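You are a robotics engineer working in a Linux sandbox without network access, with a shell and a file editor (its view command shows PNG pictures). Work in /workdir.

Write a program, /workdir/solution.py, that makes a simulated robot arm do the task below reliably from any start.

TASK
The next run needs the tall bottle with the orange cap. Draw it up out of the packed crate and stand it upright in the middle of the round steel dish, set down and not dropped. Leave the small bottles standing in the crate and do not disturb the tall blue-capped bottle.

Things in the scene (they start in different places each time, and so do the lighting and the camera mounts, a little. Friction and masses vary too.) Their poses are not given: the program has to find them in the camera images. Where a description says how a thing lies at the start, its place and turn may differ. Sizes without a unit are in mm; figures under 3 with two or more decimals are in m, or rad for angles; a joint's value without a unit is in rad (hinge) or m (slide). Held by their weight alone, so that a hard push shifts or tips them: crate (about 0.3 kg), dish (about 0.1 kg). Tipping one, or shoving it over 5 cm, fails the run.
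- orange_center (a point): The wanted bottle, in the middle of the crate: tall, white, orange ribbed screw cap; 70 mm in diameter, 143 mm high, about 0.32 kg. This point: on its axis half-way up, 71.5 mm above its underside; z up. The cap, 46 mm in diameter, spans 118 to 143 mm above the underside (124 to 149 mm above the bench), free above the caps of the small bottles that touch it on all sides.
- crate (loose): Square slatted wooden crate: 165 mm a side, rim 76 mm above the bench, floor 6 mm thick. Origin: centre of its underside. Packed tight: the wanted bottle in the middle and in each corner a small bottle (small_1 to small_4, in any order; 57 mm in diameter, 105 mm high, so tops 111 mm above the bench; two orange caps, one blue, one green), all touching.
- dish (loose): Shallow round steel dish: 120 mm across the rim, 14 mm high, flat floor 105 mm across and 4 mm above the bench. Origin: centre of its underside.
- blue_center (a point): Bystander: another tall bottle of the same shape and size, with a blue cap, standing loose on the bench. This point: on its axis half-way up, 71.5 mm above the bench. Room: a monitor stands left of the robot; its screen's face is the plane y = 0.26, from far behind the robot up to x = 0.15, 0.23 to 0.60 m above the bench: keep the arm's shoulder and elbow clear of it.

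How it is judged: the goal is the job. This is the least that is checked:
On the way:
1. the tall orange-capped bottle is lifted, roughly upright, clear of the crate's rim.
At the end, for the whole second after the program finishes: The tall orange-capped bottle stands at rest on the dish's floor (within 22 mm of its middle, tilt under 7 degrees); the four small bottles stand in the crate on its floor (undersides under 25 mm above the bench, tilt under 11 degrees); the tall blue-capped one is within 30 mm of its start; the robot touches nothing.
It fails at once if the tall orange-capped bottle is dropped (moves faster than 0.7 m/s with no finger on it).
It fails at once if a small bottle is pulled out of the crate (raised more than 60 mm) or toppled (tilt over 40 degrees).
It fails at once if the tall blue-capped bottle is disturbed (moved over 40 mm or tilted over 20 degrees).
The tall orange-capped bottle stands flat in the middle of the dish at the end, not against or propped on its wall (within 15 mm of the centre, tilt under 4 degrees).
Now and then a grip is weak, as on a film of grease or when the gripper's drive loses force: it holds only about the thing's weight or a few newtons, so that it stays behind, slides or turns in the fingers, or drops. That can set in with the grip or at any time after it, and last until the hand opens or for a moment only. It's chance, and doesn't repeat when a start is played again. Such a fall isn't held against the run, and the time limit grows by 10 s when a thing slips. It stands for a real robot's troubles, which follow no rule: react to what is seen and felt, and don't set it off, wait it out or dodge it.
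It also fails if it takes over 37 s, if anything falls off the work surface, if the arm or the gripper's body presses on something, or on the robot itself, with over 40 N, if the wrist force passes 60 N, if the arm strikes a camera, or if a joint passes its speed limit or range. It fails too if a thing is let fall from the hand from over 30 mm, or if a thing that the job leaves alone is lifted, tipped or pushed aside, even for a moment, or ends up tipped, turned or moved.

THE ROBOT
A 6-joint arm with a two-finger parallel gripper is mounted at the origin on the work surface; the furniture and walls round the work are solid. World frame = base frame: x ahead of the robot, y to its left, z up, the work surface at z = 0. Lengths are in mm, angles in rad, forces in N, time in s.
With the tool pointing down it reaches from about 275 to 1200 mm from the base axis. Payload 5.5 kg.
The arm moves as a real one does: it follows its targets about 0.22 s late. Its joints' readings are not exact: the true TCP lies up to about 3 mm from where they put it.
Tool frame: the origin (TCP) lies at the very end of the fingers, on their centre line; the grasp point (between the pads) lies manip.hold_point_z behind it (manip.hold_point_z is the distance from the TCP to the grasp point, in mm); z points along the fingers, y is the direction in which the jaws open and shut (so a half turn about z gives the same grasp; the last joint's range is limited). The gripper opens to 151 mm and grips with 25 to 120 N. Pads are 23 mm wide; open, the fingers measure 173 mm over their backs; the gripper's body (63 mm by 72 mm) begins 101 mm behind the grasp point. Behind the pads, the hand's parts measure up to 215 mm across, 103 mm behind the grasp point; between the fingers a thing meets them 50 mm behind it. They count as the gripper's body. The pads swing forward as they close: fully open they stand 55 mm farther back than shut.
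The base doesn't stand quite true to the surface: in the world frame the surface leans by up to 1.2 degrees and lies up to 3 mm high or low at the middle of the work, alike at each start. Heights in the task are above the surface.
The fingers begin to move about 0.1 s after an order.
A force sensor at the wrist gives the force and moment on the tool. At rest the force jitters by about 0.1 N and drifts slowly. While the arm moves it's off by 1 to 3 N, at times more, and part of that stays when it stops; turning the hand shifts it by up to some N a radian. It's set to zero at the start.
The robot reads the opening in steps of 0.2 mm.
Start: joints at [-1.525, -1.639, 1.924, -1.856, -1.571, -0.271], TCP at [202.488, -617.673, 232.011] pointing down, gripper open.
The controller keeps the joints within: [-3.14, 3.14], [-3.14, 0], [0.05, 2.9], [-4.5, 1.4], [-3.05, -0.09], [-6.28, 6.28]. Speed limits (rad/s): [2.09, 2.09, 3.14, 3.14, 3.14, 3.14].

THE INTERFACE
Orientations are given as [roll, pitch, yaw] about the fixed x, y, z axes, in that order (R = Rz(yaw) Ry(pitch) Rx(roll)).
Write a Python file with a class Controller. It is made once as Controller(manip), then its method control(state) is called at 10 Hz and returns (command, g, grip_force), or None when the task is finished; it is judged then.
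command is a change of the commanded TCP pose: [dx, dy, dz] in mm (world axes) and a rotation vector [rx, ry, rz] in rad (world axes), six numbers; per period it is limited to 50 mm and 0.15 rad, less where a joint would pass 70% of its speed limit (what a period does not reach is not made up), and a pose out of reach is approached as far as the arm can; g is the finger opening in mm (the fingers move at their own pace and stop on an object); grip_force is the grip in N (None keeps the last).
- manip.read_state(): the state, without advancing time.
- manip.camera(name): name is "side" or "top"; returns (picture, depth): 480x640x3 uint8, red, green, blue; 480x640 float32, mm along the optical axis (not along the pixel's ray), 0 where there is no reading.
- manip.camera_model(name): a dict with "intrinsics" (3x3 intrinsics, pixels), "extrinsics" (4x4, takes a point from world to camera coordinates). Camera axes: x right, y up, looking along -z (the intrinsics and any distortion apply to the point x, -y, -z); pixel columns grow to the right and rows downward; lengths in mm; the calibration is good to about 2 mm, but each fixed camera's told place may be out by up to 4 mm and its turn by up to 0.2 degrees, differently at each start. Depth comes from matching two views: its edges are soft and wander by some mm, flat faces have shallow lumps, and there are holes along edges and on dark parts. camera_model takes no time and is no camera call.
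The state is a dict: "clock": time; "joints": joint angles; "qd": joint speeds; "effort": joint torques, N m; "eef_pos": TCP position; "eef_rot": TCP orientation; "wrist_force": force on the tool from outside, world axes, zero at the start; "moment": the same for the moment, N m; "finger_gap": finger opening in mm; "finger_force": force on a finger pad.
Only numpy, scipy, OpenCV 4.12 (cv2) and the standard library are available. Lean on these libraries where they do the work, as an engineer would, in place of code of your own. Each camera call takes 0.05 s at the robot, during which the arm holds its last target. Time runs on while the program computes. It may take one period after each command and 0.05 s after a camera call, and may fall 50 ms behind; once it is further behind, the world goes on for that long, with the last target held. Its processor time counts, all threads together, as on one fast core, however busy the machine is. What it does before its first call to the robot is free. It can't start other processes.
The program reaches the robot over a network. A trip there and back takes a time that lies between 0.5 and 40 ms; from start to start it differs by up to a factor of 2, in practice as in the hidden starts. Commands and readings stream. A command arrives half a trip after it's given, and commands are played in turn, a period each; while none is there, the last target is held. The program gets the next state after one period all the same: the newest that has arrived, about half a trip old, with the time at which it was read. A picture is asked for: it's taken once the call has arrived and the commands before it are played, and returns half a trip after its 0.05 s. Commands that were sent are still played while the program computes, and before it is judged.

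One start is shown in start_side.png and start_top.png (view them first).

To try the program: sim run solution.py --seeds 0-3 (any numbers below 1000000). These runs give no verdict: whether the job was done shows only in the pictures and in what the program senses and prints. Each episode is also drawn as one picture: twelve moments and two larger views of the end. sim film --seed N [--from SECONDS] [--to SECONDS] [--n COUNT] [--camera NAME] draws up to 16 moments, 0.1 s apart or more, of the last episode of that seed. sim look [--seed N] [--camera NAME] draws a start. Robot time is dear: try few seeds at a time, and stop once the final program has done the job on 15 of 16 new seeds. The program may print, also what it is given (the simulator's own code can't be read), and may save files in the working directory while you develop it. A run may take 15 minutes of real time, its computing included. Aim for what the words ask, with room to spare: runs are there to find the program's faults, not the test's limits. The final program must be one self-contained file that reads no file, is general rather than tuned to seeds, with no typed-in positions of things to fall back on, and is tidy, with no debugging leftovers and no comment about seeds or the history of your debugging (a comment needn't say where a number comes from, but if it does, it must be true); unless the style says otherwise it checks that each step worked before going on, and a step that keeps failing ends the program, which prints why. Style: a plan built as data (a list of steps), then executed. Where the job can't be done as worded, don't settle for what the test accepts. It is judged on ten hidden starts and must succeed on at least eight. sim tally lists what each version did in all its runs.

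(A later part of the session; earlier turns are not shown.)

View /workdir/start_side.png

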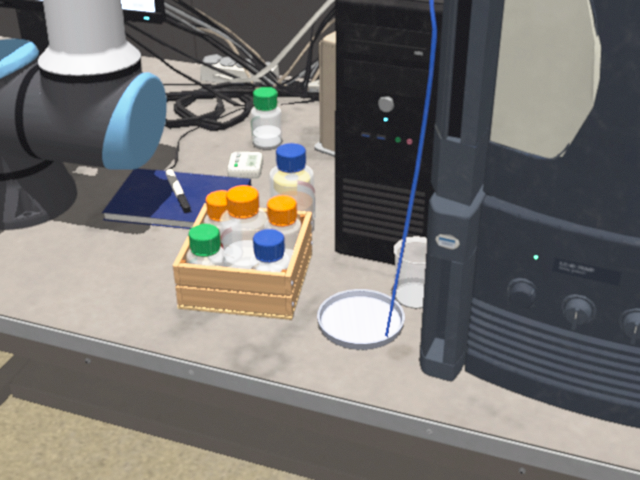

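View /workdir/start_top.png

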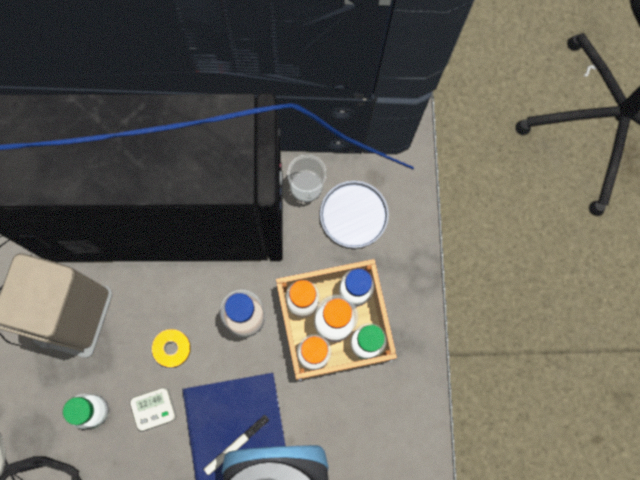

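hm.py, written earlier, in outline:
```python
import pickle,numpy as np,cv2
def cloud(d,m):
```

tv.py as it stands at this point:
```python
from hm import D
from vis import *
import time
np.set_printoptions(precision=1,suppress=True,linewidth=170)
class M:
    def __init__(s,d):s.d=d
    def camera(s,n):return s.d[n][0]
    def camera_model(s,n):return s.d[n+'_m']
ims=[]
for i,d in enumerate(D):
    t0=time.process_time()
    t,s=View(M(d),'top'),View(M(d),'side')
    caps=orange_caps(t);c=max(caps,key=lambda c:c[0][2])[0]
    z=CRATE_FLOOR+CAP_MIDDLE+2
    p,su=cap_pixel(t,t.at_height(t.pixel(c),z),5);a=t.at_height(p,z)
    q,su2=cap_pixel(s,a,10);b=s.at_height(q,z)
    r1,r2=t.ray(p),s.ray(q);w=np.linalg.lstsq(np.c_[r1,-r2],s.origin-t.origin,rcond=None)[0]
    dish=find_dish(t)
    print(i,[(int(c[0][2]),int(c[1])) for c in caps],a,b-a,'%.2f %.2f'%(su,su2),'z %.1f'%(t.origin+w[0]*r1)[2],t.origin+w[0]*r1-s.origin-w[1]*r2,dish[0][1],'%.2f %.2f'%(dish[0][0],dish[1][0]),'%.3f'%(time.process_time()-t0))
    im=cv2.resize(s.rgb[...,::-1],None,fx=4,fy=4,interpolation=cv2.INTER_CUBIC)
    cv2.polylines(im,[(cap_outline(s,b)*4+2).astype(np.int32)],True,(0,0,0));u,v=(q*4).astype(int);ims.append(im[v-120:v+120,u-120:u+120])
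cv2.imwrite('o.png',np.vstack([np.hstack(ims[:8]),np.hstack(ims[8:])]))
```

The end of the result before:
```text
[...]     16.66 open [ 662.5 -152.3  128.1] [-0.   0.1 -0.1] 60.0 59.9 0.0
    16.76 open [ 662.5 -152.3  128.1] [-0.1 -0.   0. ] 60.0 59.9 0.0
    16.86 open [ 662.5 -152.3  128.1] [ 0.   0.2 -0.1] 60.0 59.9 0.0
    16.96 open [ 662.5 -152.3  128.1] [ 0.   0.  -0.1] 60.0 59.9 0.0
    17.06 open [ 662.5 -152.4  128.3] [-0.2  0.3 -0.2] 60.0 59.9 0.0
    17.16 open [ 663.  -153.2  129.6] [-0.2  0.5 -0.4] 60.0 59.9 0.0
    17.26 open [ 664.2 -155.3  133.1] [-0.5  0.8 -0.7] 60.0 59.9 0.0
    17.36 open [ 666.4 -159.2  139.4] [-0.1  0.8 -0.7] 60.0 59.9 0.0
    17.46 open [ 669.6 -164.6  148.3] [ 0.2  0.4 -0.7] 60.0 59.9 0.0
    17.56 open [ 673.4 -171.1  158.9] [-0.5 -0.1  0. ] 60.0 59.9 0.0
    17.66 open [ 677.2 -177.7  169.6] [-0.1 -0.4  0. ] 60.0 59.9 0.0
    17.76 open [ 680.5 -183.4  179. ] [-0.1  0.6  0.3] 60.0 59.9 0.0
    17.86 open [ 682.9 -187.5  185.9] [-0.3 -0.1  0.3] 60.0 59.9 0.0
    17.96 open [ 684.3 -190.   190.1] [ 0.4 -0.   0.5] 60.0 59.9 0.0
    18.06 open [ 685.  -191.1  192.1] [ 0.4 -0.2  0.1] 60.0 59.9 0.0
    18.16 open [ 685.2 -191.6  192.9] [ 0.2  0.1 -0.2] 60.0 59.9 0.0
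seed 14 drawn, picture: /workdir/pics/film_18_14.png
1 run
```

```bash
cd /workdir; python3 - <<'E'
import pickle,cv2,numpy as np
P=pickle.load(open('t1.pkl','rb'))
f=lambda p,c,sl:cv2.resize(p[c][0][0][sl][...,::-1],None,fx=1.6,fy=1.6,interpolation=cv2.INTER_CUBIC)
a=[f(p,'side',np.s_[40:380,100:500]) for p in P];b=[f(p,'top',np.s_[110:450,180:580]) for p in P]
cv2.imwrite('o.png',np.vstack([np.hstack(a[:3]),np.hstack(a[3:]),np.hstack([b[0],b[3],b[4]])]))
E
```

View /workdir/o.png

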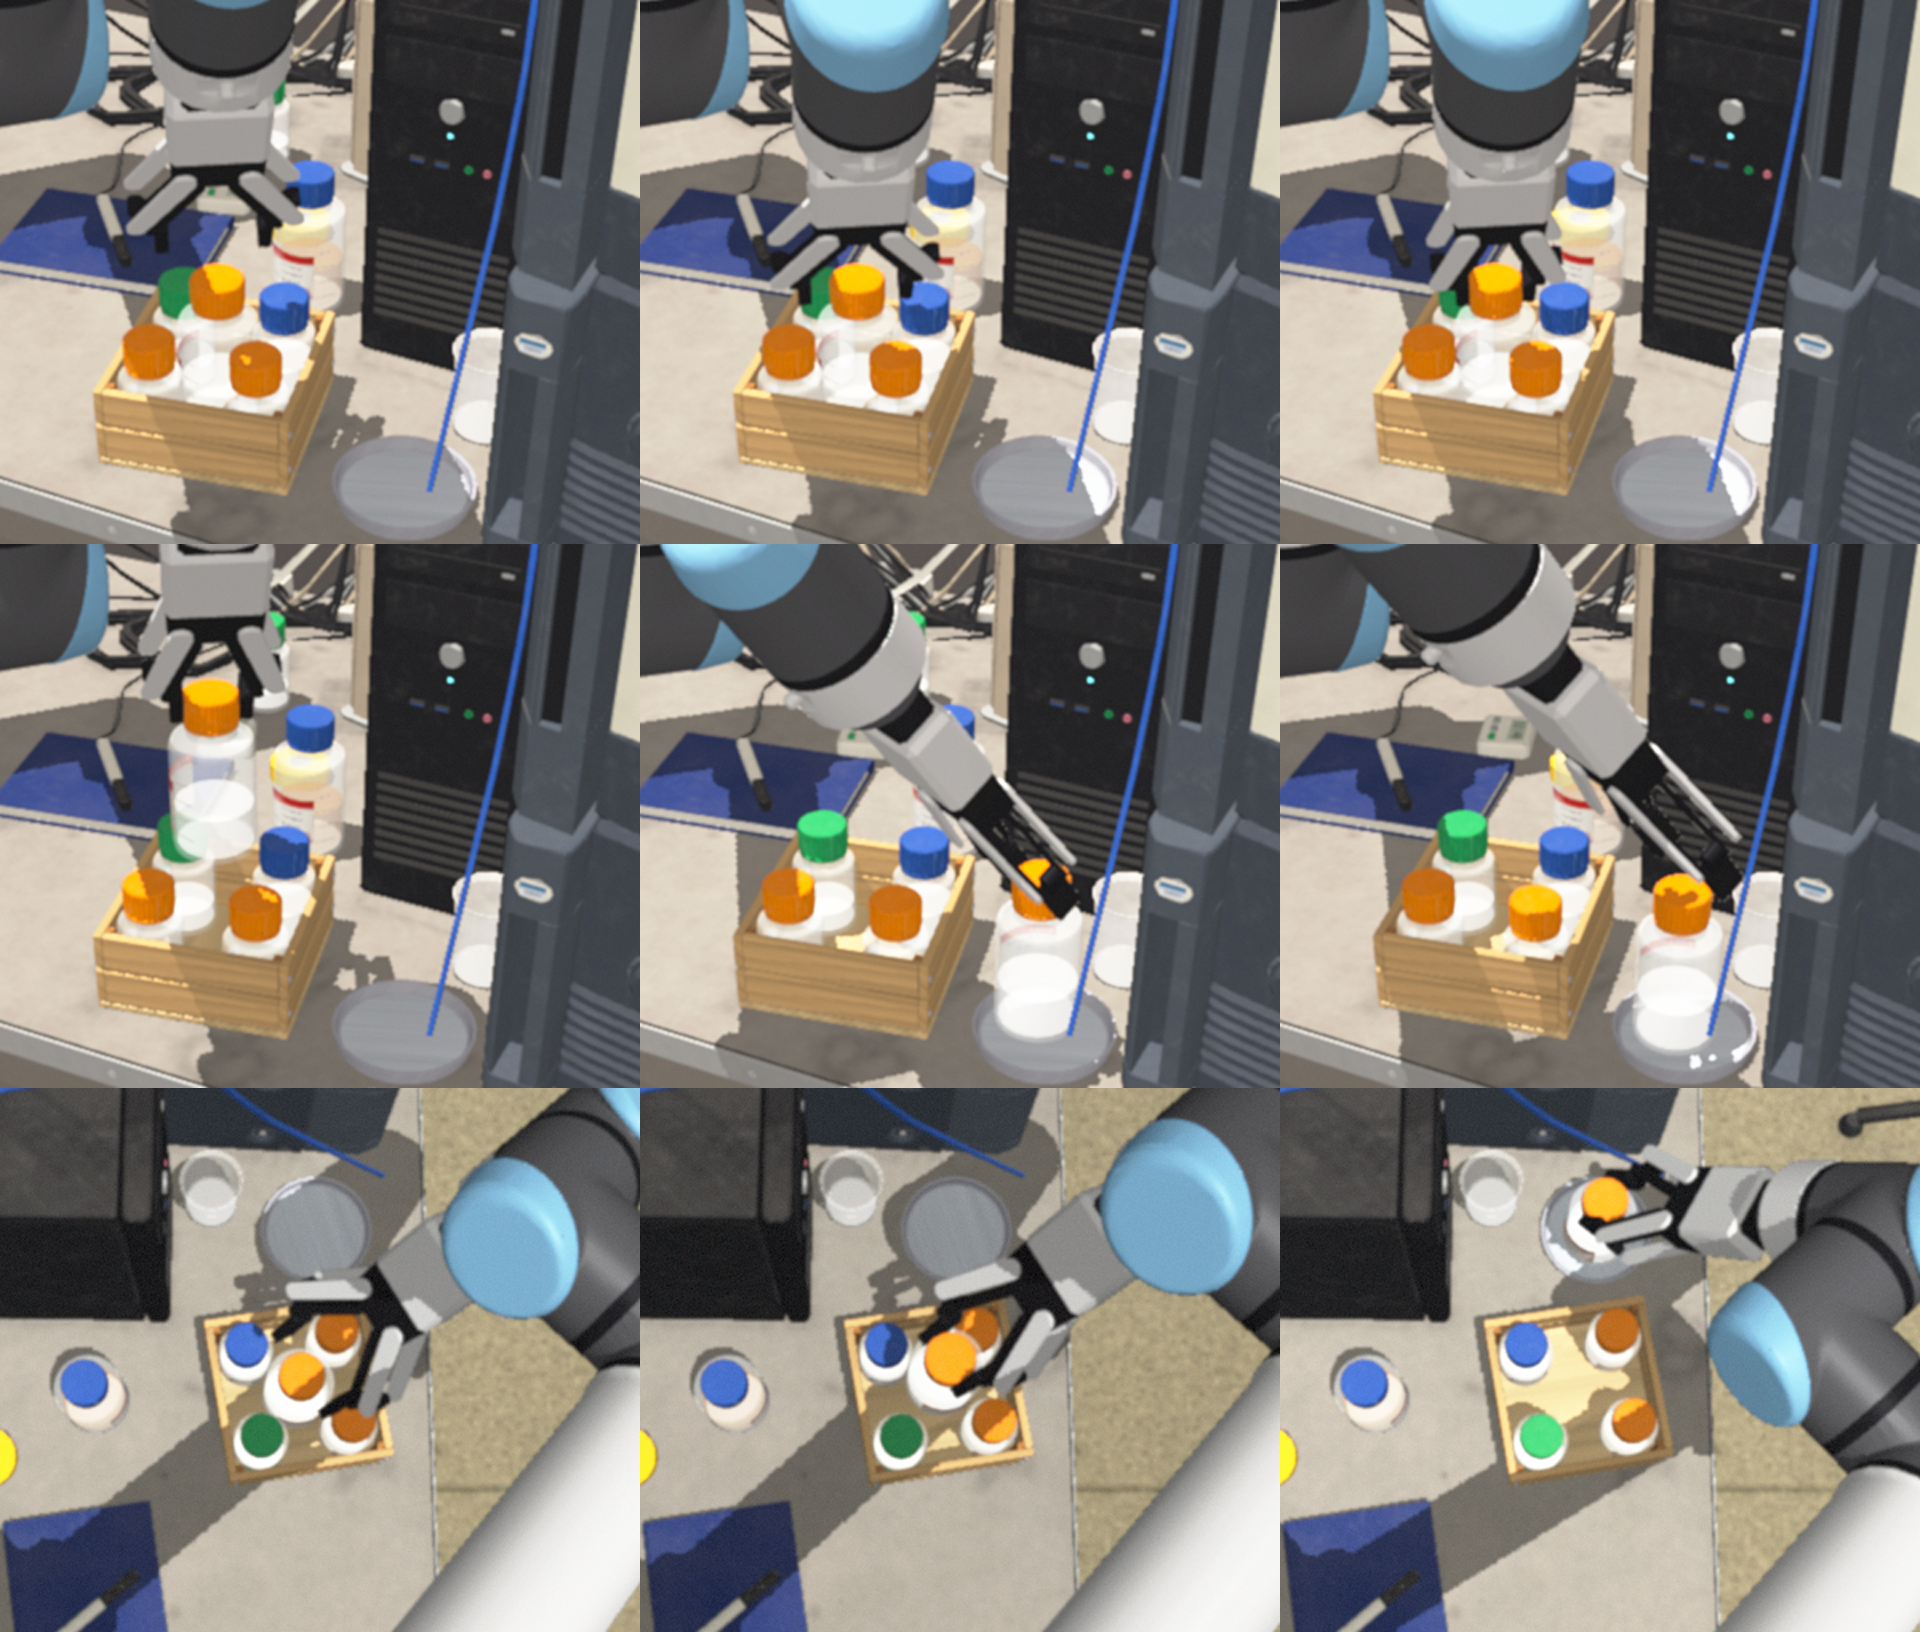

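```bash
cd /workdir; cat > solution.py <<'E'
"""Draw the tall orange-capped bottle out of the crate and stand it in the dish.

The bottle is pinched by its cap. The hand leans throughout: pointing straight
down over the crate, it would fold the upper arm back into the monitor.

The job is the list PLAN. Each step is a generator that yields one command per
period and raises Setback if it did not work; RECOVERY is then run and the plan
starts over from what the cameras see. Units: mm, rad, N, s.
"""
import cv2
import numpy as np
from scipy.spatial.transform import Rotation

# Things.
CAP_RADIUS, CAP_HEIGHT = 23.0, 25.0
CAP_MIDDLE = 130.5                  # above the bottle's underside
CRATE_FLOOR, SMALL_TOP = 6.0, 111.0
DISH_FLOOR, DISH_FLOOR_RADIUS = 4.0, 52.5
DISH_RIM, DISH_RADIUS = 14.0, 60.0
SCREEN_LOW, SCREEN_HIGH = (-np.inf, 260.0, 230.0), (150.0, 260.0, 600.0)

# Arm.
PERIOD = 0.1
SHOULDER_HEIGHT, SHOULDER_OFFSET = 180.7, 176.0
UPPER_ARM, FOREARM = 612.7, 571.6
WRIST_OFFSET, WRIST_LINK, WRIST_TO_TCP = 174.2, 119.9, 399.0
SCREEN_WANTED, SCREEN_LEAST = 85.0, 68.0    # from the upper arm's axis

# Hand.
LEAN = np.radians(35)
HEADINGS = np.radians(np.arange(-135, -44, 5))
PINCH_TO_TCP = 13.0                 # the bottle's axis crosses the pads here
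PINCH_RISE = 3.0                    # pinch point above the cap's middle
OPEN_GAP, RELEASE_GAP = 68.0, 58.0
CAP_GAP, GAP_TOLERANCE = 44.0, 5.0  # opening read with the cap in the jaws
GRIP_FORCE = 45.0

# Checks.
BRUSH_FORCE, TOUCH_FORCE, BUMP_FORCE = 0.6, 2.0, 10.0
LEAST_WEIGHT = 1.3
SLIDE_LIMIT = 4.0
CENTRE_LIMIT, HEIGHT_LIMIT = 8.0, 4.0
ATTEMPTS = 4

UP = np.array([0.0, 0.0, 1.0])

PLAN = [
    ("find_bottle", {}),
    ("approach", {"above": 45.0}),
    ("straddle_cap", {}),
    ("centre_jaws", {}),
    ("grip", {}),
    ("take_weight", {"rise": 10.0}),
    ("lift", {"clearance": 22.0}),
    ("carry", {}),
    ("lower", {"clearance": 24.0}),
    ("align", {"clearance": 4.0}),
    ("set_down", {"travel": 30.0}),
    ("release", {}),
    ("withdraw", {"distance": 80.0}),
    ("inspect", {}),
]
RECOVERY = [
    ("put_back", {"clearance": 22.0}),
    ("release", {}),
    ("withdraw", {"distance": 80.0}),
]


class Setback(Exception):
    """A step did not work; another attempt may."""


class Failure(Exception):
    """The job cannot go on."""


# ---------------------------------------------------------------- vision

class View:
    """One picture with its camera's geometry, the camera moved by `shift`."""

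    def __init__(self, manip, name, shift):
        self.rgb, self.depth = manip.camera(name)
        model = manip.camera_model(name)
        extrinsics = np.asarray(model["extrinsics"])
        self.project = model["intrinsics"] @ np.diag([1.0, -1.0, -1.0]) @ extrinsics[:3, :3]
        self.unproject = np.linalg.inv(self.project)
        self.origin = np.linalg.inv(extrinsics)[:3, 3] + shift

    def pixel(self, points):
        scaled = (points - self.origin) @ self.project.T
        return scaled[..., :2] / scaled[..., 2:]

    def ray(self, pixels):
        """World direction through the pixels, per mm of depth."""
        return pixels @ self.unproject[:, :2].T + self.unproject[:, 2]

    def at_height(self, pixel, z):
        ray = self.ray(pixel)
        return self.origin + ray * (z - self.origin[2]) / ray[2]

    def points(self, mask):
        rows, cols = np.nonzero(mask & (self.depth > 0))
        return self.origin + self.ray(np.c_[cols, rows]) * self.depth[rows, cols, None]


def ring(centre, radius):
    angle = np.linspace(0, 2 * np.pi, 72, endpoint=False)
    return centre + radius * np.c_[np.cos(angle), np.sin(angle), np.zeros_like(angle)]


def edge_contrast(image, outline, shifts):
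    """Inside minus outside along a closed outline, one row for each shift of it."""
    tangent = np.roll(outline, -1, axis=0) - np.roll(outline, 1, axis=0)
    normal = np.c_[tangent[:, 1], -tangent[:, 0]] / np.linalg.norm(tangent, axis=1)[:, None]
    normal *= np.sign(np.sum(normal * (outline - outline.mean(axis=0))))
    inner, outer = (
        cv2.remap(image, np.float32(outline + shifts[:, None] + side * normal), None,
                  cv2.INTER_LINEAR) for side in (-1.5, 1.5))
    return inner - outer


def best_shift(contrast_of, reach):
    """The pixel shift with the most contrast all round, and the contrasts there."""
    best = np.zeros(2)
    for span, step in ((reach, 1.0), (1.0, 0.2)):
        axis = np.arange(-span, span + step / 2, step)
        shifts = best + np.stack(np.meshgrid(axis, axis), axis=-1).reshape(-1, 2)
        contrast = contrast_of(shifts)
        k = np.argmax(np.sum(np.sign(contrast) * np.sqrt(np.abs(contrast)), axis=1))
        best = shifts[k]
    return best, contrast[k]


def cap_outline(view, centre):
    """Evenly spaced pixels round the silhouette of an upright cap."""
    rims = np.vstack([ring(centre + side * UP * CAP_HEIGHT / 2, CAP_RADIUS) for side in (-1, 1)])
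    hull = cv2.convexHull(np.float32(view.pixel(rims)))[:, 0]
    hull = np.vstack([hull, hull[:1]])
    along = np.r_[0, np.cumsum(np.linalg.norm(np.diff(hull, axis=0), axis=1))]
    even = np.linspace(0, along[-1], 72, endpoint=False)
    return np.c_[np.interp(even, along, hull[:, 0]), np.interp(even, along, hull[:, 1])]


def cap_pixel(view, guess, reach):
    """Pixel of the middle of the orange cap near `guess`; None if none shows."""
    warmth = np.float32(cv2.subtract(view.rgb[..., 0], view.rgb[..., 2]))
    outline = cap_outline(view, guess)
    shift, contrast = best_shift(lambda shifts: edge_contrast(warmth, outline, shifts), reach)
    return view.pixel(guess) + shift if np.mean(contrast > 25) > 0.4 else None


def triangulate(views, pixels):
    """The point nearest to the pixels' rays, and the step from each ray to it."""
    rays = [view.ray(pixel) for view, pixel in zip(views, pixels)]
    across = [np.eye(3) - np.outer(ray, ray) / (ray @ ray) for ray in rays]
    point = np.linalg.solve(sum(across), sum(a @ v.origin for a, v in zip(across, views)))
    return point, [a @ (point - v.origin) for a, v in zip(across, views)]


def measure_cap(views, guess, reach=14, tolerance=2.5):
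    """triangulate() for the cap near `guess`; (None, None) unless the views agree on it."""
    pixels = [cap_pixel(view, guess, reach) for view in views]
    if all(pixel is not None for pixel in pixels):
        point, misses = triangulate(views, pixels)
        if np.linalg.norm(misses[0]) < tolerance:
            return point, misses
    return None, None


def orange_caps(top):
    """Rough middles of the orange caps in the top view, highest first."""
    hsv = cv2.cvtColor(cv2.blur(top.rgb, (3, 3)), cv2.COLOR_RGB2HSV)
    mask = cv2.morphologyEx(cv2.inRange(hsv, (5, 140, 80), (25, 255, 255)), cv2.MORPH_OPEN,
                            cv2.getStructuringElement(cv2.MORPH_ELLIPSE, (3, 3))) > 0
    mask &= top.depth > 0
    raised = np.zeros(mask.shape, np.uint8)
    raised[mask] = top.points(mask)[:, 2] > SMALL_TOP - 20      # above the crate's wood
    raised = cv2.morphologyEx(raised, cv2.MORPH_CLOSE, np.ones((3, 3), np.uint8))
    raised = cv2.morphologyEx(raised, cv2.MORPH_OPEN,
                              cv2.getStructuringElement(cv2.MORPH_ELLIPSE, (11, 11)))
    count, labels, _, centres = cv2.connectedComponentsWithStats(raised)
    tops = [top.at_height(centres[k], np.percentile(top.points(labels == k)[:, 2], 70))
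            for k in range(1, count)]
    return sorted((point - UP * CAP_HEIGHT / 2 for point in tops), key=lambda point: -point[2])


def fit_dish(top, brightness, guess):
    """Fit the dish's floor and rim near `guess`: (share of them that shows, floor's middle)."""
    edges = [top.pixel(ring(guess, DISH_FLOOR_RADIUS)),
             top.pixel(ring(guess + UP * (DISH_RIM - DISH_FLOOR), DISH_RADIUS))]
    shift, contrast = best_shift(
        lambda shifts: np.abs(np.hstack([edge_contrast(brightness, e, shifts) for e in edges])), 5)
    return np.mean(contrast > 0.04), top.at_height(top.pixel(guess) + shift, guess[2])


def find_dish(top, floor_z):
    """Middle of the dish's floor, or None: the best low, grey disc of its size."""
    grey = cv2.GaussianBlur(cv2.cvtColor(top.rgb, cv2.COLOR_RGB2GRAY), (3, 3), 0)
    middle = np.array(grey.shape[::-1]) / 2
    rim = top.pixel(ring(top.at_height(middle, floor_z), DISH_RADIUS))
    radius = np.linalg.norm(rim - middle, axis=1).mean()
    circles = cv2.HoughCircles(grey, cv2.HOUGH_GRADIENT, 1, radius / 2, param1=50, param2=12,
                               minRadius=int(0.8 * radius), maxRadius=int(1.1 * radius))
    if circles is None:
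        return None
    saturation = cv2.cvtColor(top.rgb, cv2.COLOR_RGB2HSV)[..., 1]
    brightness = np.log(np.float32(grey) + 20)
    best_share, best = 0.6, None
    for circle in circles[0, :12]:
        share, centre = fit_dish(top, brightness, top.at_height(circle[:2], floor_z))
        if share <= best_share:
            continue
        disc = cv2.fillConvexPoly(np.zeros_like(grey),
                                  np.int32(top.pixel(ring(centre, DISH_FLOOR_RADIUS))), 1) > 0
        low = np.sum(np.abs(top.points(disc)[:, 2] - floor_z) < 22) > 0.7 * disc.sum()
        if low and np.percentile(saturation[disc], 80) < 80:
            best_share, best = share, centre
    return best


# ---------------------------------------------------------------- arm geometry
# A pose is [x, y, z, lean, heading]: the pinch point, the hand's angle from the
# vertical, and the bearing of the wrist from the pinch point.

def hand_rotation(pose):
    return Rotation.from_euler("xyz", [np.pi, pose[3], pose[4]])


def tcp(pose):
    return pose[:3] + PINCH_TO_TCP * hand_rotation(pose).apply(UP)


def screen_distance(pose):
    """Distance from the upper arm's axis to the monitor's screen."""
    tool = hand_rotation(pose).apply(UP)
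    wrist = pose[:3] - (WRIST_TO_TCP - PINCH_TO_TCP) * tool
    pan = np.arctan2(wrist[1], wrist[0]) - np.arcsin(WRIST_OFFSET / np.hypot(*wrist[:2]))
    ahead = np.array([np.cos(pan), np.sin(pan), 0.0])
    left = np.array([-ahead[1], ahead[0], 0.0])
    link = np.cross(tool, left)
    reach = wrist - WRIST_LINK * link / np.linalg.norm(link) - SHOULDER_HEIGHT * UP
    span = np.hypot(reach @ ahead, reach[2])
    rise = np.arctan2(reach[2], reach @ ahead) + np.arccos(
        (UPPER_ARM ** 2 + span ** 2 - FOREARM ** 2) / (2 * UPPER_ARM * span))
    shoulder = SHOULDER_OFFSET * left + SHOULDER_HEIGHT * UP
    axis = np.linspace(shoulder, shoulder + UPPER_ARM * (np.cos(rise) * ahead + np.sin(rise) * UP))
    return np.linalg.norm(axis - np.clip(axis, SCREEN_LOW, SCREEN_HIGH), axis=1).min()


def tucked_heading(point):
    """The heading farthest from the equipment behind the dish that the monitor allows."""
    for heading in HEADINGS:
        if screen_distance(np.r_[point, LEAN, heading]) >= SCREEN_WANTED:
            return heading
    raise Failure("no way to reach there clear of the monitor")


# ---------------------------------------------------------------- controller

class Controller:
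    def __init__(self, manip):
        cv2.setNumThreads(1)
        self.manip = manip
        self.state = None
        self.pose = None            # as commanded
        self.gap = OPEN_GAP         # as commanded
        self.camera_shifts = {"top": np.zeros(3), "side": np.zeros(3)}
        self.bench_z = None
        self.dish = None            # middle of its floor
        self.small_caps = []        # the orange ones
        self.cap = None             # middle of the wanted cap where it was picked up
        self.side_camera = None
        self.empty_force = None     # wrist force with nothing in the hand
        self.grip_pose = None
        self.holding = False
        self.commands = self.execute()

    def control(self, state):
        self.state = state
        command = next(self.commands, None)
        return None if command is None else (command, self.gap, GRIP_FORCE)

    def execute(self):
        self.pose = self.measured_pose()
        steps, setbacks = list(PLAN), 0
        while steps:
            name, arguments = steps.pop(0)
            try:
                yield from getattr(self, name)(**arguments)
            except (Setback, Failure) as trouble:
                setbacks += 1
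                if isinstance(trouble, Failure) or setbacks == ATTEMPTS:
                    print(f"Giving up at {name}: {trouble}.")
                    return
                print(f"{self.state['clock']:.1f} s, {name}: {trouble}; trying again.")
                steps = (RECOVERY if name != "find_bottle" else []) + PLAN

    # ------------------------------------------------------------ sensing

    def measured_pose(self):
        angles = self.state["eef_rot"]
        tool = Rotation.from_euler("xyz", angles).apply(UP)
        return np.r_[self.state["eef_pos"] - PINCH_TO_TCP * tool, angles[1:]]

    def load(self):
        return self.state["wrist_force"] - self.empty_force

    def cap_in_jaws(self):
        return abs(self.state["finger_gap"] - CAP_GAP) < GAP_TOLERANCE

    def look(self):
        return [View(self.manip, name, shift) for name, shift in self.camera_shifts.items()]

    def expected_cap(self):
        """Where the held cap is if it has not moved in the fingers."""
        return self.cap + (self.measured_pose() - self.grip_pose)[:3]

    def watch_bump(self):
        if np.linalg.norm(self.load()) > BUMP_FORCE:
            raise Setback("the hand met resistance")

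    def watch_grip(self):
        if not self.cap_in_jaws():
            raise Setback("the bottle slipped out of the fingers")
        if self.state["finger_force"] < GRIP_FORCE / 3:
            raise Setback("the grip lost its force")

    def watch_bottle(self):
        self.watch_grip()
        self.watch_bump()

    # ------------------------------------------------------------ moving

    def command_to(self, pose):
        turn = hand_rotation(pose) * hand_rotation(self.pose).inv()
        command = np.r_[tcp(pose) - tcp(self.pose), turn.as_rotvec()]
        self.pose = pose
        return command

    def shifted(self, step):
        return self.pose + np.r_[step, 0.0, 0.0]

    def hold(self, seconds, watch=lambda: None):
        """Stand still; returns the mean wrist force meanwhile."""
        forces = []
        for _ in range(round(seconds / PERIOD)):
            yield np.zeros(6)
            watch()
            forces.append(self.state["wrist_force"])
        return np.mean(forces, axis=0)

    def move(self, goal, watch=lambda: None, acceleration=600.0):
        """Minimum-jerk straight move, calling `watch` every period."""
        start = self.pose
        length = max(np.linalg.norm((goal - start)[:3]),
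                     WRIST_TO_TCP / 2 * np.linalg.norm((goal - start)[3:]))
        periods = max(3, int(np.ceil(np.sqrt(5.8 * length / acceleration) / PERIOD)))
        path = [start + (goal - start) * u ** 3 * (10 - 15 * u + 6 * u ** 2)
                for u in np.linspace(0, 1, periods + 1)[1:]]
        if not all(screen_distance(pose) >= SCREEN_LEAST for pose in path):
            raise Failure("the arm would come too near the monitor")
        for pose in path:
            yield self.command_to(pose)
            try:
                watch()
            except Setback:
                yield self.command_to(self.measured_pose())     # take back the targets' lead
                raise

    def carry_height(self, clearance):
        """Height of the pinch point with the bottle `clearance` above the small ones."""
        return self.bench_z + SMALL_TOP + clearance + CAP_MIDDLE + PINCH_RISE

    def near_dish(self, point, radius):
        return np.linalg.norm((point[:3] - self.dish)[:2]) < radius

    # ------------------------------------------------------------ steps

    def find_bottle(self):
        self.empty_force = yield from self.hold(0.1)
        views = self.look()
        caps = orange_caps(views[0])
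        if self.dish is None:
            self.survey(views, caps)
            return
        for guess in caps:
            if all(np.linalg.norm(guess - small) > CAP_RADIUS for small in self.small_caps):
                self.cap, _ = measure_cap(views, guess)
                if self.cap is not None:
                    return
        raise Setback("the bottle is not seen standing anywhere")

    def survey(self, views, caps):
        """First look: find the cap and the dish, and make the two cameras agree on the cap."""
        cap, misses = measure_cap(views, caps[0], tolerance=9.0) if caps else (None, None)
        if cap is None or abs(cap[2] - CRATE_FLOOR - CAP_MIDDLE) > 16:
            raise Setback("no tall orange-capped bottle is seen in the crate")
        # The nominal bench height and the cameras are about equally good: take the mean.
        self.bench_z = (cap[2] - CRATE_FLOOR - CAP_MIDDLE) / 2
        self.cap = cap - UP * self.bench_z
        shifts = [miss + self.cap - cap for miss in misses]
        top, side = views
        top.origin = top.origin + shifts[0]
        self.dish = find_dish(top, self.bench_z + DISH_FLOOR)
        if self.dish is None:
            raise Setback("the dish is not seen")
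        self.camera_shifts = dict(zip(self.camera_shifts, shifts))
        self.small_caps = [small + shifts[0] for small in caps[1:]]
        self.side_camera = side.origin

    def approach(self, above):
        if self.near_dish(self.cap, 2 * DISH_RADIUS):
            heading = tucked_heading(np.r_[self.cap[:2], self.carry_height(above)])
        else:   # the side camera then looks between the fingers
            heading = np.arctan2(*(self.side_camera - self.cap)[1::-1])
        self.gap = OPEN_GAP
        yield from self.move(np.r_[self.cap + UP * above, LEAN, heading], self.watch_bump)
        self.empty_force = yield from self.hold(0.2)

    def straddle_cap(self):
        yield from self.move(np.r_[self.cap + UP * PINCH_RISE, self.pose[3:]], self.watch_bump,
                             acceleration=250.0)
        yield from self.hold(0.3, self.watch_bump)
        if np.linalg.norm((self.measured_pose() - self.pose)[:3]) > 3:
            self.pose = self.measured_pose()
            raise Setback("the hand did not arrive at the cap")

    def centre_jaws(self):
        """Close slowly; if one pad meets the cap early, move over so that both do."""
        self.empty_force = yield from self.hold(0.2)
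        jaw_axis = hand_rotation(self.pose).apply([0.0, 1.0, 0.0])
        while self.gap > CAP_GAP:
            self.gap -= 2.0
            yield from self.hold(PERIOD, self.watch_bump)
            push = self.load() @ jaw_axis
            if abs(push) > BRUSH_FORCE:
                self.gap = self.state["finger_gap"]
                slack = max(self.gap - 2 * CAP_RADIUS, 0.0)
                yield from self.move(self.shifted(jaw_axis * np.sign(push) * slack / 2))
                yield from self.hold(0.1)
                return

    def grip(self):
        self.gap = CAP_GAP - 2 * GAP_TOLERANCE
        yield from self.hold(0.4)
        self.grip_pose, self.holding = self.pose, True
        self.watch_grip()

    def take_weight(self, rise):
        yield from self.move(self.shifted(UP * rise), self.watch_grip, acceleration=300.0)
        force = yield from self.hold(0.2, self.watch_bottle)
        if (self.empty_force - force)[2] < LEAST_WEIGHT:
            raise Setback("the bottle did not come up with the hand")

    def lift(self, clearance):
        height = self.carry_height(clearance)
        if self.near_dish(self.cap, DISH_FLOOR_RADIUS):     # only the dish's rim is in the way
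            height -= SMALL_TOP - DISH_RIM
        yield from self.move(self.shifted(UP * max(height - self.pose[2], 0.0)), self.watch_bottle)
        yield from self.hold(0.2, self.watch_bottle)
        expected = self.expected_cap()
        cap, _ = measure_cap(self.look(), expected)
        if cap is None or expected[2] - cap[2] > SLIDE_LIMIT:
            raise Setback("the bottle slid in the fingers")

    def carry(self):
        point = np.r_[(self.dish + self.grip_pose[:3] - self.cap)[:2], self.pose[2]]
        yield from self.move(np.r_[point, LEAN, tucked_heading(point)], self.watch_bottle)

    def lower(self, clearance):
        height = self.dish[2] + clearance + CAP_MIDDLE + PINCH_RISE
        yield from self.move(self.shifted(UP * (height - self.pose[2])), self.watch_bottle)
        yield from self.hold(0.2, self.watch_bottle)

    def align(self, clearance):
        """Bring the bottle, as seen, just above the dish's middle.

        With the cap hidden by the fingers, set_down feels its way from here.
        """
        cap, _ = measure_cap(self.look(), self.expected_cap())
        if cap is not None:
            step = self.dish + UP * (clearance + CAP_MIDDLE) - cap
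            yield from self.move(self.shifted(step), self.watch_bottle, acceleration=300.0)

    def set_down(self, travel, speed=7.0):
        """Sink until something carries the bottle, then take the pressure off."""
        for _ in range(round(travel / speed / PERIOD)):
            yield self.command_to(self.shifted(-UP * speed * PERIOD))
            if not self.cap_in_jaws():
                raise Setback("the bottle slipped out of the fingers")
            if self.load()[2] > TOUCH_FORCE:
                yield self.command_to(self.shifted(UP * (self.measured_pose() - self.pose)[2]))
                yield from self.hold(0.2)
                self.holding = False
                return
        raise Setback("nothing is felt under the bottle")

    def release(self):
        self.gap, self.holding = max(self.gap, RELEASE_GAP), False
        yield from self.hold(0.5)
        if self.state["finger_gap"] < RELEASE_GAP - GAP_TOLERANCE:
            raise Setback("the fingers did not open")

    def withdraw(self, distance):
        yield from self.move(self.shifted(-distance * hand_rotation(self.pose).apply(UP)))
        yield from self.hold(0.2, self.watch_bump)

    def inspect(self):
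        yield from self.hold(0.1)
        wanted = self.dish + UP * CAP_MIDDLE
        cap, _ = measure_cap(self.look(), wanted)
        if (cap is None or not self.near_dish(cap, CENTRE_LIMIT)
                or abs(cap[2] - wanted[2]) > HEIGHT_LIMIT):
            raise Setback("the bottle does not stand in the middle of the dish")
        print(f"The bottle stands {np.hypot(*(cap - wanted)[:2]):.1f} mm from the dish's middle.")

    def put_back(self, clearance):
        """Stand a bottle that is still held at the nearer of its old place and the dish."""
        if not (self.holding and self.cap_in_jaws()):
            return
        places = (self.grip_pose[:2], (self.dish + self.grip_pose[:3] - self.cap)[:2])
        place = min(places, key=lambda xy: np.linalg.norm(xy - self.pose[:2]))
        yield from self.move(np.r_[place, self.pose[2:]])
        drop = max(self.pose[2] - self.grip_pose[2] - clearance, 0.0)
        yield from self.move(self.shifted(-UP * drop), self.watch_bump)
        yield from self.set_down(clearance + 10, speed=12.0)
E
cat > dbg_tail.py <<'E'

import pickle as _p, os as _o, time as _t
np.set_printoptions(precision=1,suppress=True,linewidth=170)
_C=Controller; _mc=measure_cap
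def measure_cap(views,guess,**k):
    r=_mc(views,guess,**k); print('   cap',guess,'->',None if r[0] is None else (r[0]-guess,round(float(np.linalg.norm(r[1][0])),1))); return r
class _M:
    def __init__(s,m,d): s.m=m;s.d=d;s.n=0;s.camera_model=m.camera_model;s.read_state=m.read_state
    def camera(s,n):
        r=s.m.camera(n);_p.dump((r,s.m.camera_model(n)),open('%s/%02d_%s.pkl'%(s.d,s.n//2,n),'wb'));s.n+=1;return r
class Controller(_C):
    def __init__(s,m):
        d='runs/%d_%d'%(_t.time(),_o.getpid());_o.makedirs(d);print('DIR',d);s.f=open(d+'/log','w',buffering=1);super().__init__(_M(m,d))
    def control(s,st):
        r=super().control(st);g=s.commands.gi_yieldfrom
        print('%.2f'%st['clock'],g.__name__ if g else '-','p %.1f %.1f %.1f'%tuple(s.measured_pose()[:3]),'h %.0f'%np.degrees(s.pose[4]),'F %.1f %.1f %.1f'%tuple(st['wrist_force']),'M %.3f %.3f %.3f'%tuple(st['moment']),'g %.1f %.1f f %.1f'%(s.gap,st['finger_gap'],st['finger_force']),file=s.f)
        return r
E
cat > go.sh <<'E'
cat solution.py dbg_tail.py $2 > dbg.py
sim run dbg.py --seeds $1 | awk '/^seed/{s=$2; sub(":","",s)} /DIR/{system("rm -rf runs/s"s"; mv "$2" runs/s"s);next} /printed:/{next} {sub(/\(forces.*limit\)/,"");print}'
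E
cat > tv.py <<'E'
from hm import D
from solution import *
import time,pickle
np.set_printoptions(precision=1,suppress=True,linewidth=170)
class M:
    def __init__(s,d):s.d=d
    def camera(s,n):return s.d[n][0]
    def camera_model(s,n):return s.d[n+'_m']
for i,d in enumerate(D):
    c=Controller(M(d));t0=time.process_time();v=c.look();caps=orange_caps(v[0]);c.survey(v,caps)
    print(i,len(caps),c.cap,c.dish,np.degrees(tucked_heading(np.r_[c.dish[:2],267])).round(),'%.3f'%(time.process_time()-t0))
    if i==14:c14=c
for p in pickle.load(open('t1.pkl','rb')):
    c14.manip=M(p);c14.state=p['st'];v=c14.look();caps=orange_caps(v[0])
    print(c14.measured_pose()[:3],caps,find_dish(v[0],c14.dish[2]),measure_cap(v,caps[0]))
E
python3 tv.py
```

```text
0 3 [ 410.2 -152.6  139.4] [ 592.  -160.8    6.9] -125.0 0.048
1 3 [ 434.3 -121.7  135.2] [ 608.4 -129.1    2.7] -120.0 0.041
2 3 [ 469.6 -142.9  137.9] [ 641.4 -172.5    5.4] -135.0 0.042
3 3 [ 442.3 -136.2  136.5] [ 627.1 -136.2    4. ] -130.0 0.041
4 3 [ 454.9 -105.8  136.2] [ 625.9 -112.4    3.7] -125.0 0.042
5 3 [ 446.  -161.   138.4] [ 626.3 -149.6    5.9] -130.0 0.043
6 3 [ 455.3 -143.9  138. ] [ 664.2 -175.6    5.5] -135.0 0.042
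7 3 [ 482.9 -141.1  137.6] [ 657.5 -161.3    5.1] -135.0 0.039
8 3 [ 452.6 -143.   136.3] [ 646.9 -195.5    3.8] -135.0 0.039
9 3 [ 466.9 -124.2  138.9] [ 656.9 -170.1    6.4] -135.0 0.038
10 3 [ 472.5 -119.6  139.6] [ 666.9 -163.9    7.1] -135.0 0.037
11 3 [ 470.2 -150.4  137.4] [ 647.  -165.1    4.9] -135.0 0.039
12 3 [ 429.6 -129.8  137.4] [ 642.9 -121.4    4.9] -130.0 0.038
13 3 [ 469.3 -131.9  139.6] [ 645.3 -152.7    7.1] -135.0 0.039
14 3 [ 484.3 -130.5  134.7] [ 665.4 -155.1    2.2] -135.0 0.041
15 3 [ 447.6 -146.3  137.6] [ 618.4 -174.8    5.1] -135.0 0.043
[ 485.9 -134.7  191.5] [array([ 482.2, -129.2,  138. ]), array([ 439.8, -179.5,  104.6]), array([ 530.8, -167.2,   96.7])] [ 664.7 -155.8    2.2] (array([ 484.1, -130.3,  134.6]), [array([0.2, 0.1, 0. ]), array([-0.2, -0.1, -0. ])])
[ 486.  -134.4  141.6] [array([ 480.8, -128.4,  139. ]), array([ 436. , -176.7,  104.5]), array([ 525.8, -164.9,  103.5])] [ 664.7 -155.1    2.2] (array([ 484.3, -130.5,  134.8]), [array([0.1, 0. , 0. ]), array([-0.1, -0. , -0. ])])
[ 486.5 -134.6  142. ] [array([ 480.4, -129.6,  139.7]), array([ 521.6, -168.8,  105.7]), array([ 440.4, -182.5,  103.6])] [ 665.  -155.1    2.2] (array([ 483. , -131.1,  135.3]), [array([0.1, 0. , 0. ]), array([-0.1, -0. , -0. ])])
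[ 486.  -134.4  261.1] [array([ 478.5, -129.1,  258.6]), array([ 443.4, -183. ,  100.4]), array([ 537. , -170.4,  100.4])] [ 665.7 -154.7    2.2] (array([ 482. , -130.4,  254. ]), [array([0.1, 0.1, 0. ]), array([-0.1, -0.1, -0. ])])
[ 658.5 -158.6  151.2] [array([ 653.3, -154.1,  149.5]), array([ 444.4, -182.3,  101.7]), array([ 535.2, -166.1,   95.6])] None (array([ 656.6, -154.9,  144.7]), [array([-0.3, -0.2, -0.1]), array([0.3, 0.2, 0.1])])
[ 681.5 -198.1  203.6] [array([ 653.3, -153.5,  133.5]), array([ 444. , -182.1,  100.2]), array([ 534.4, -165.9,   96.3])] None (array([ 657.8, -155.4,  130.7]), [array([0.1, 0. , 0. ]), array([-0.1, -0. , -0. ])])
```

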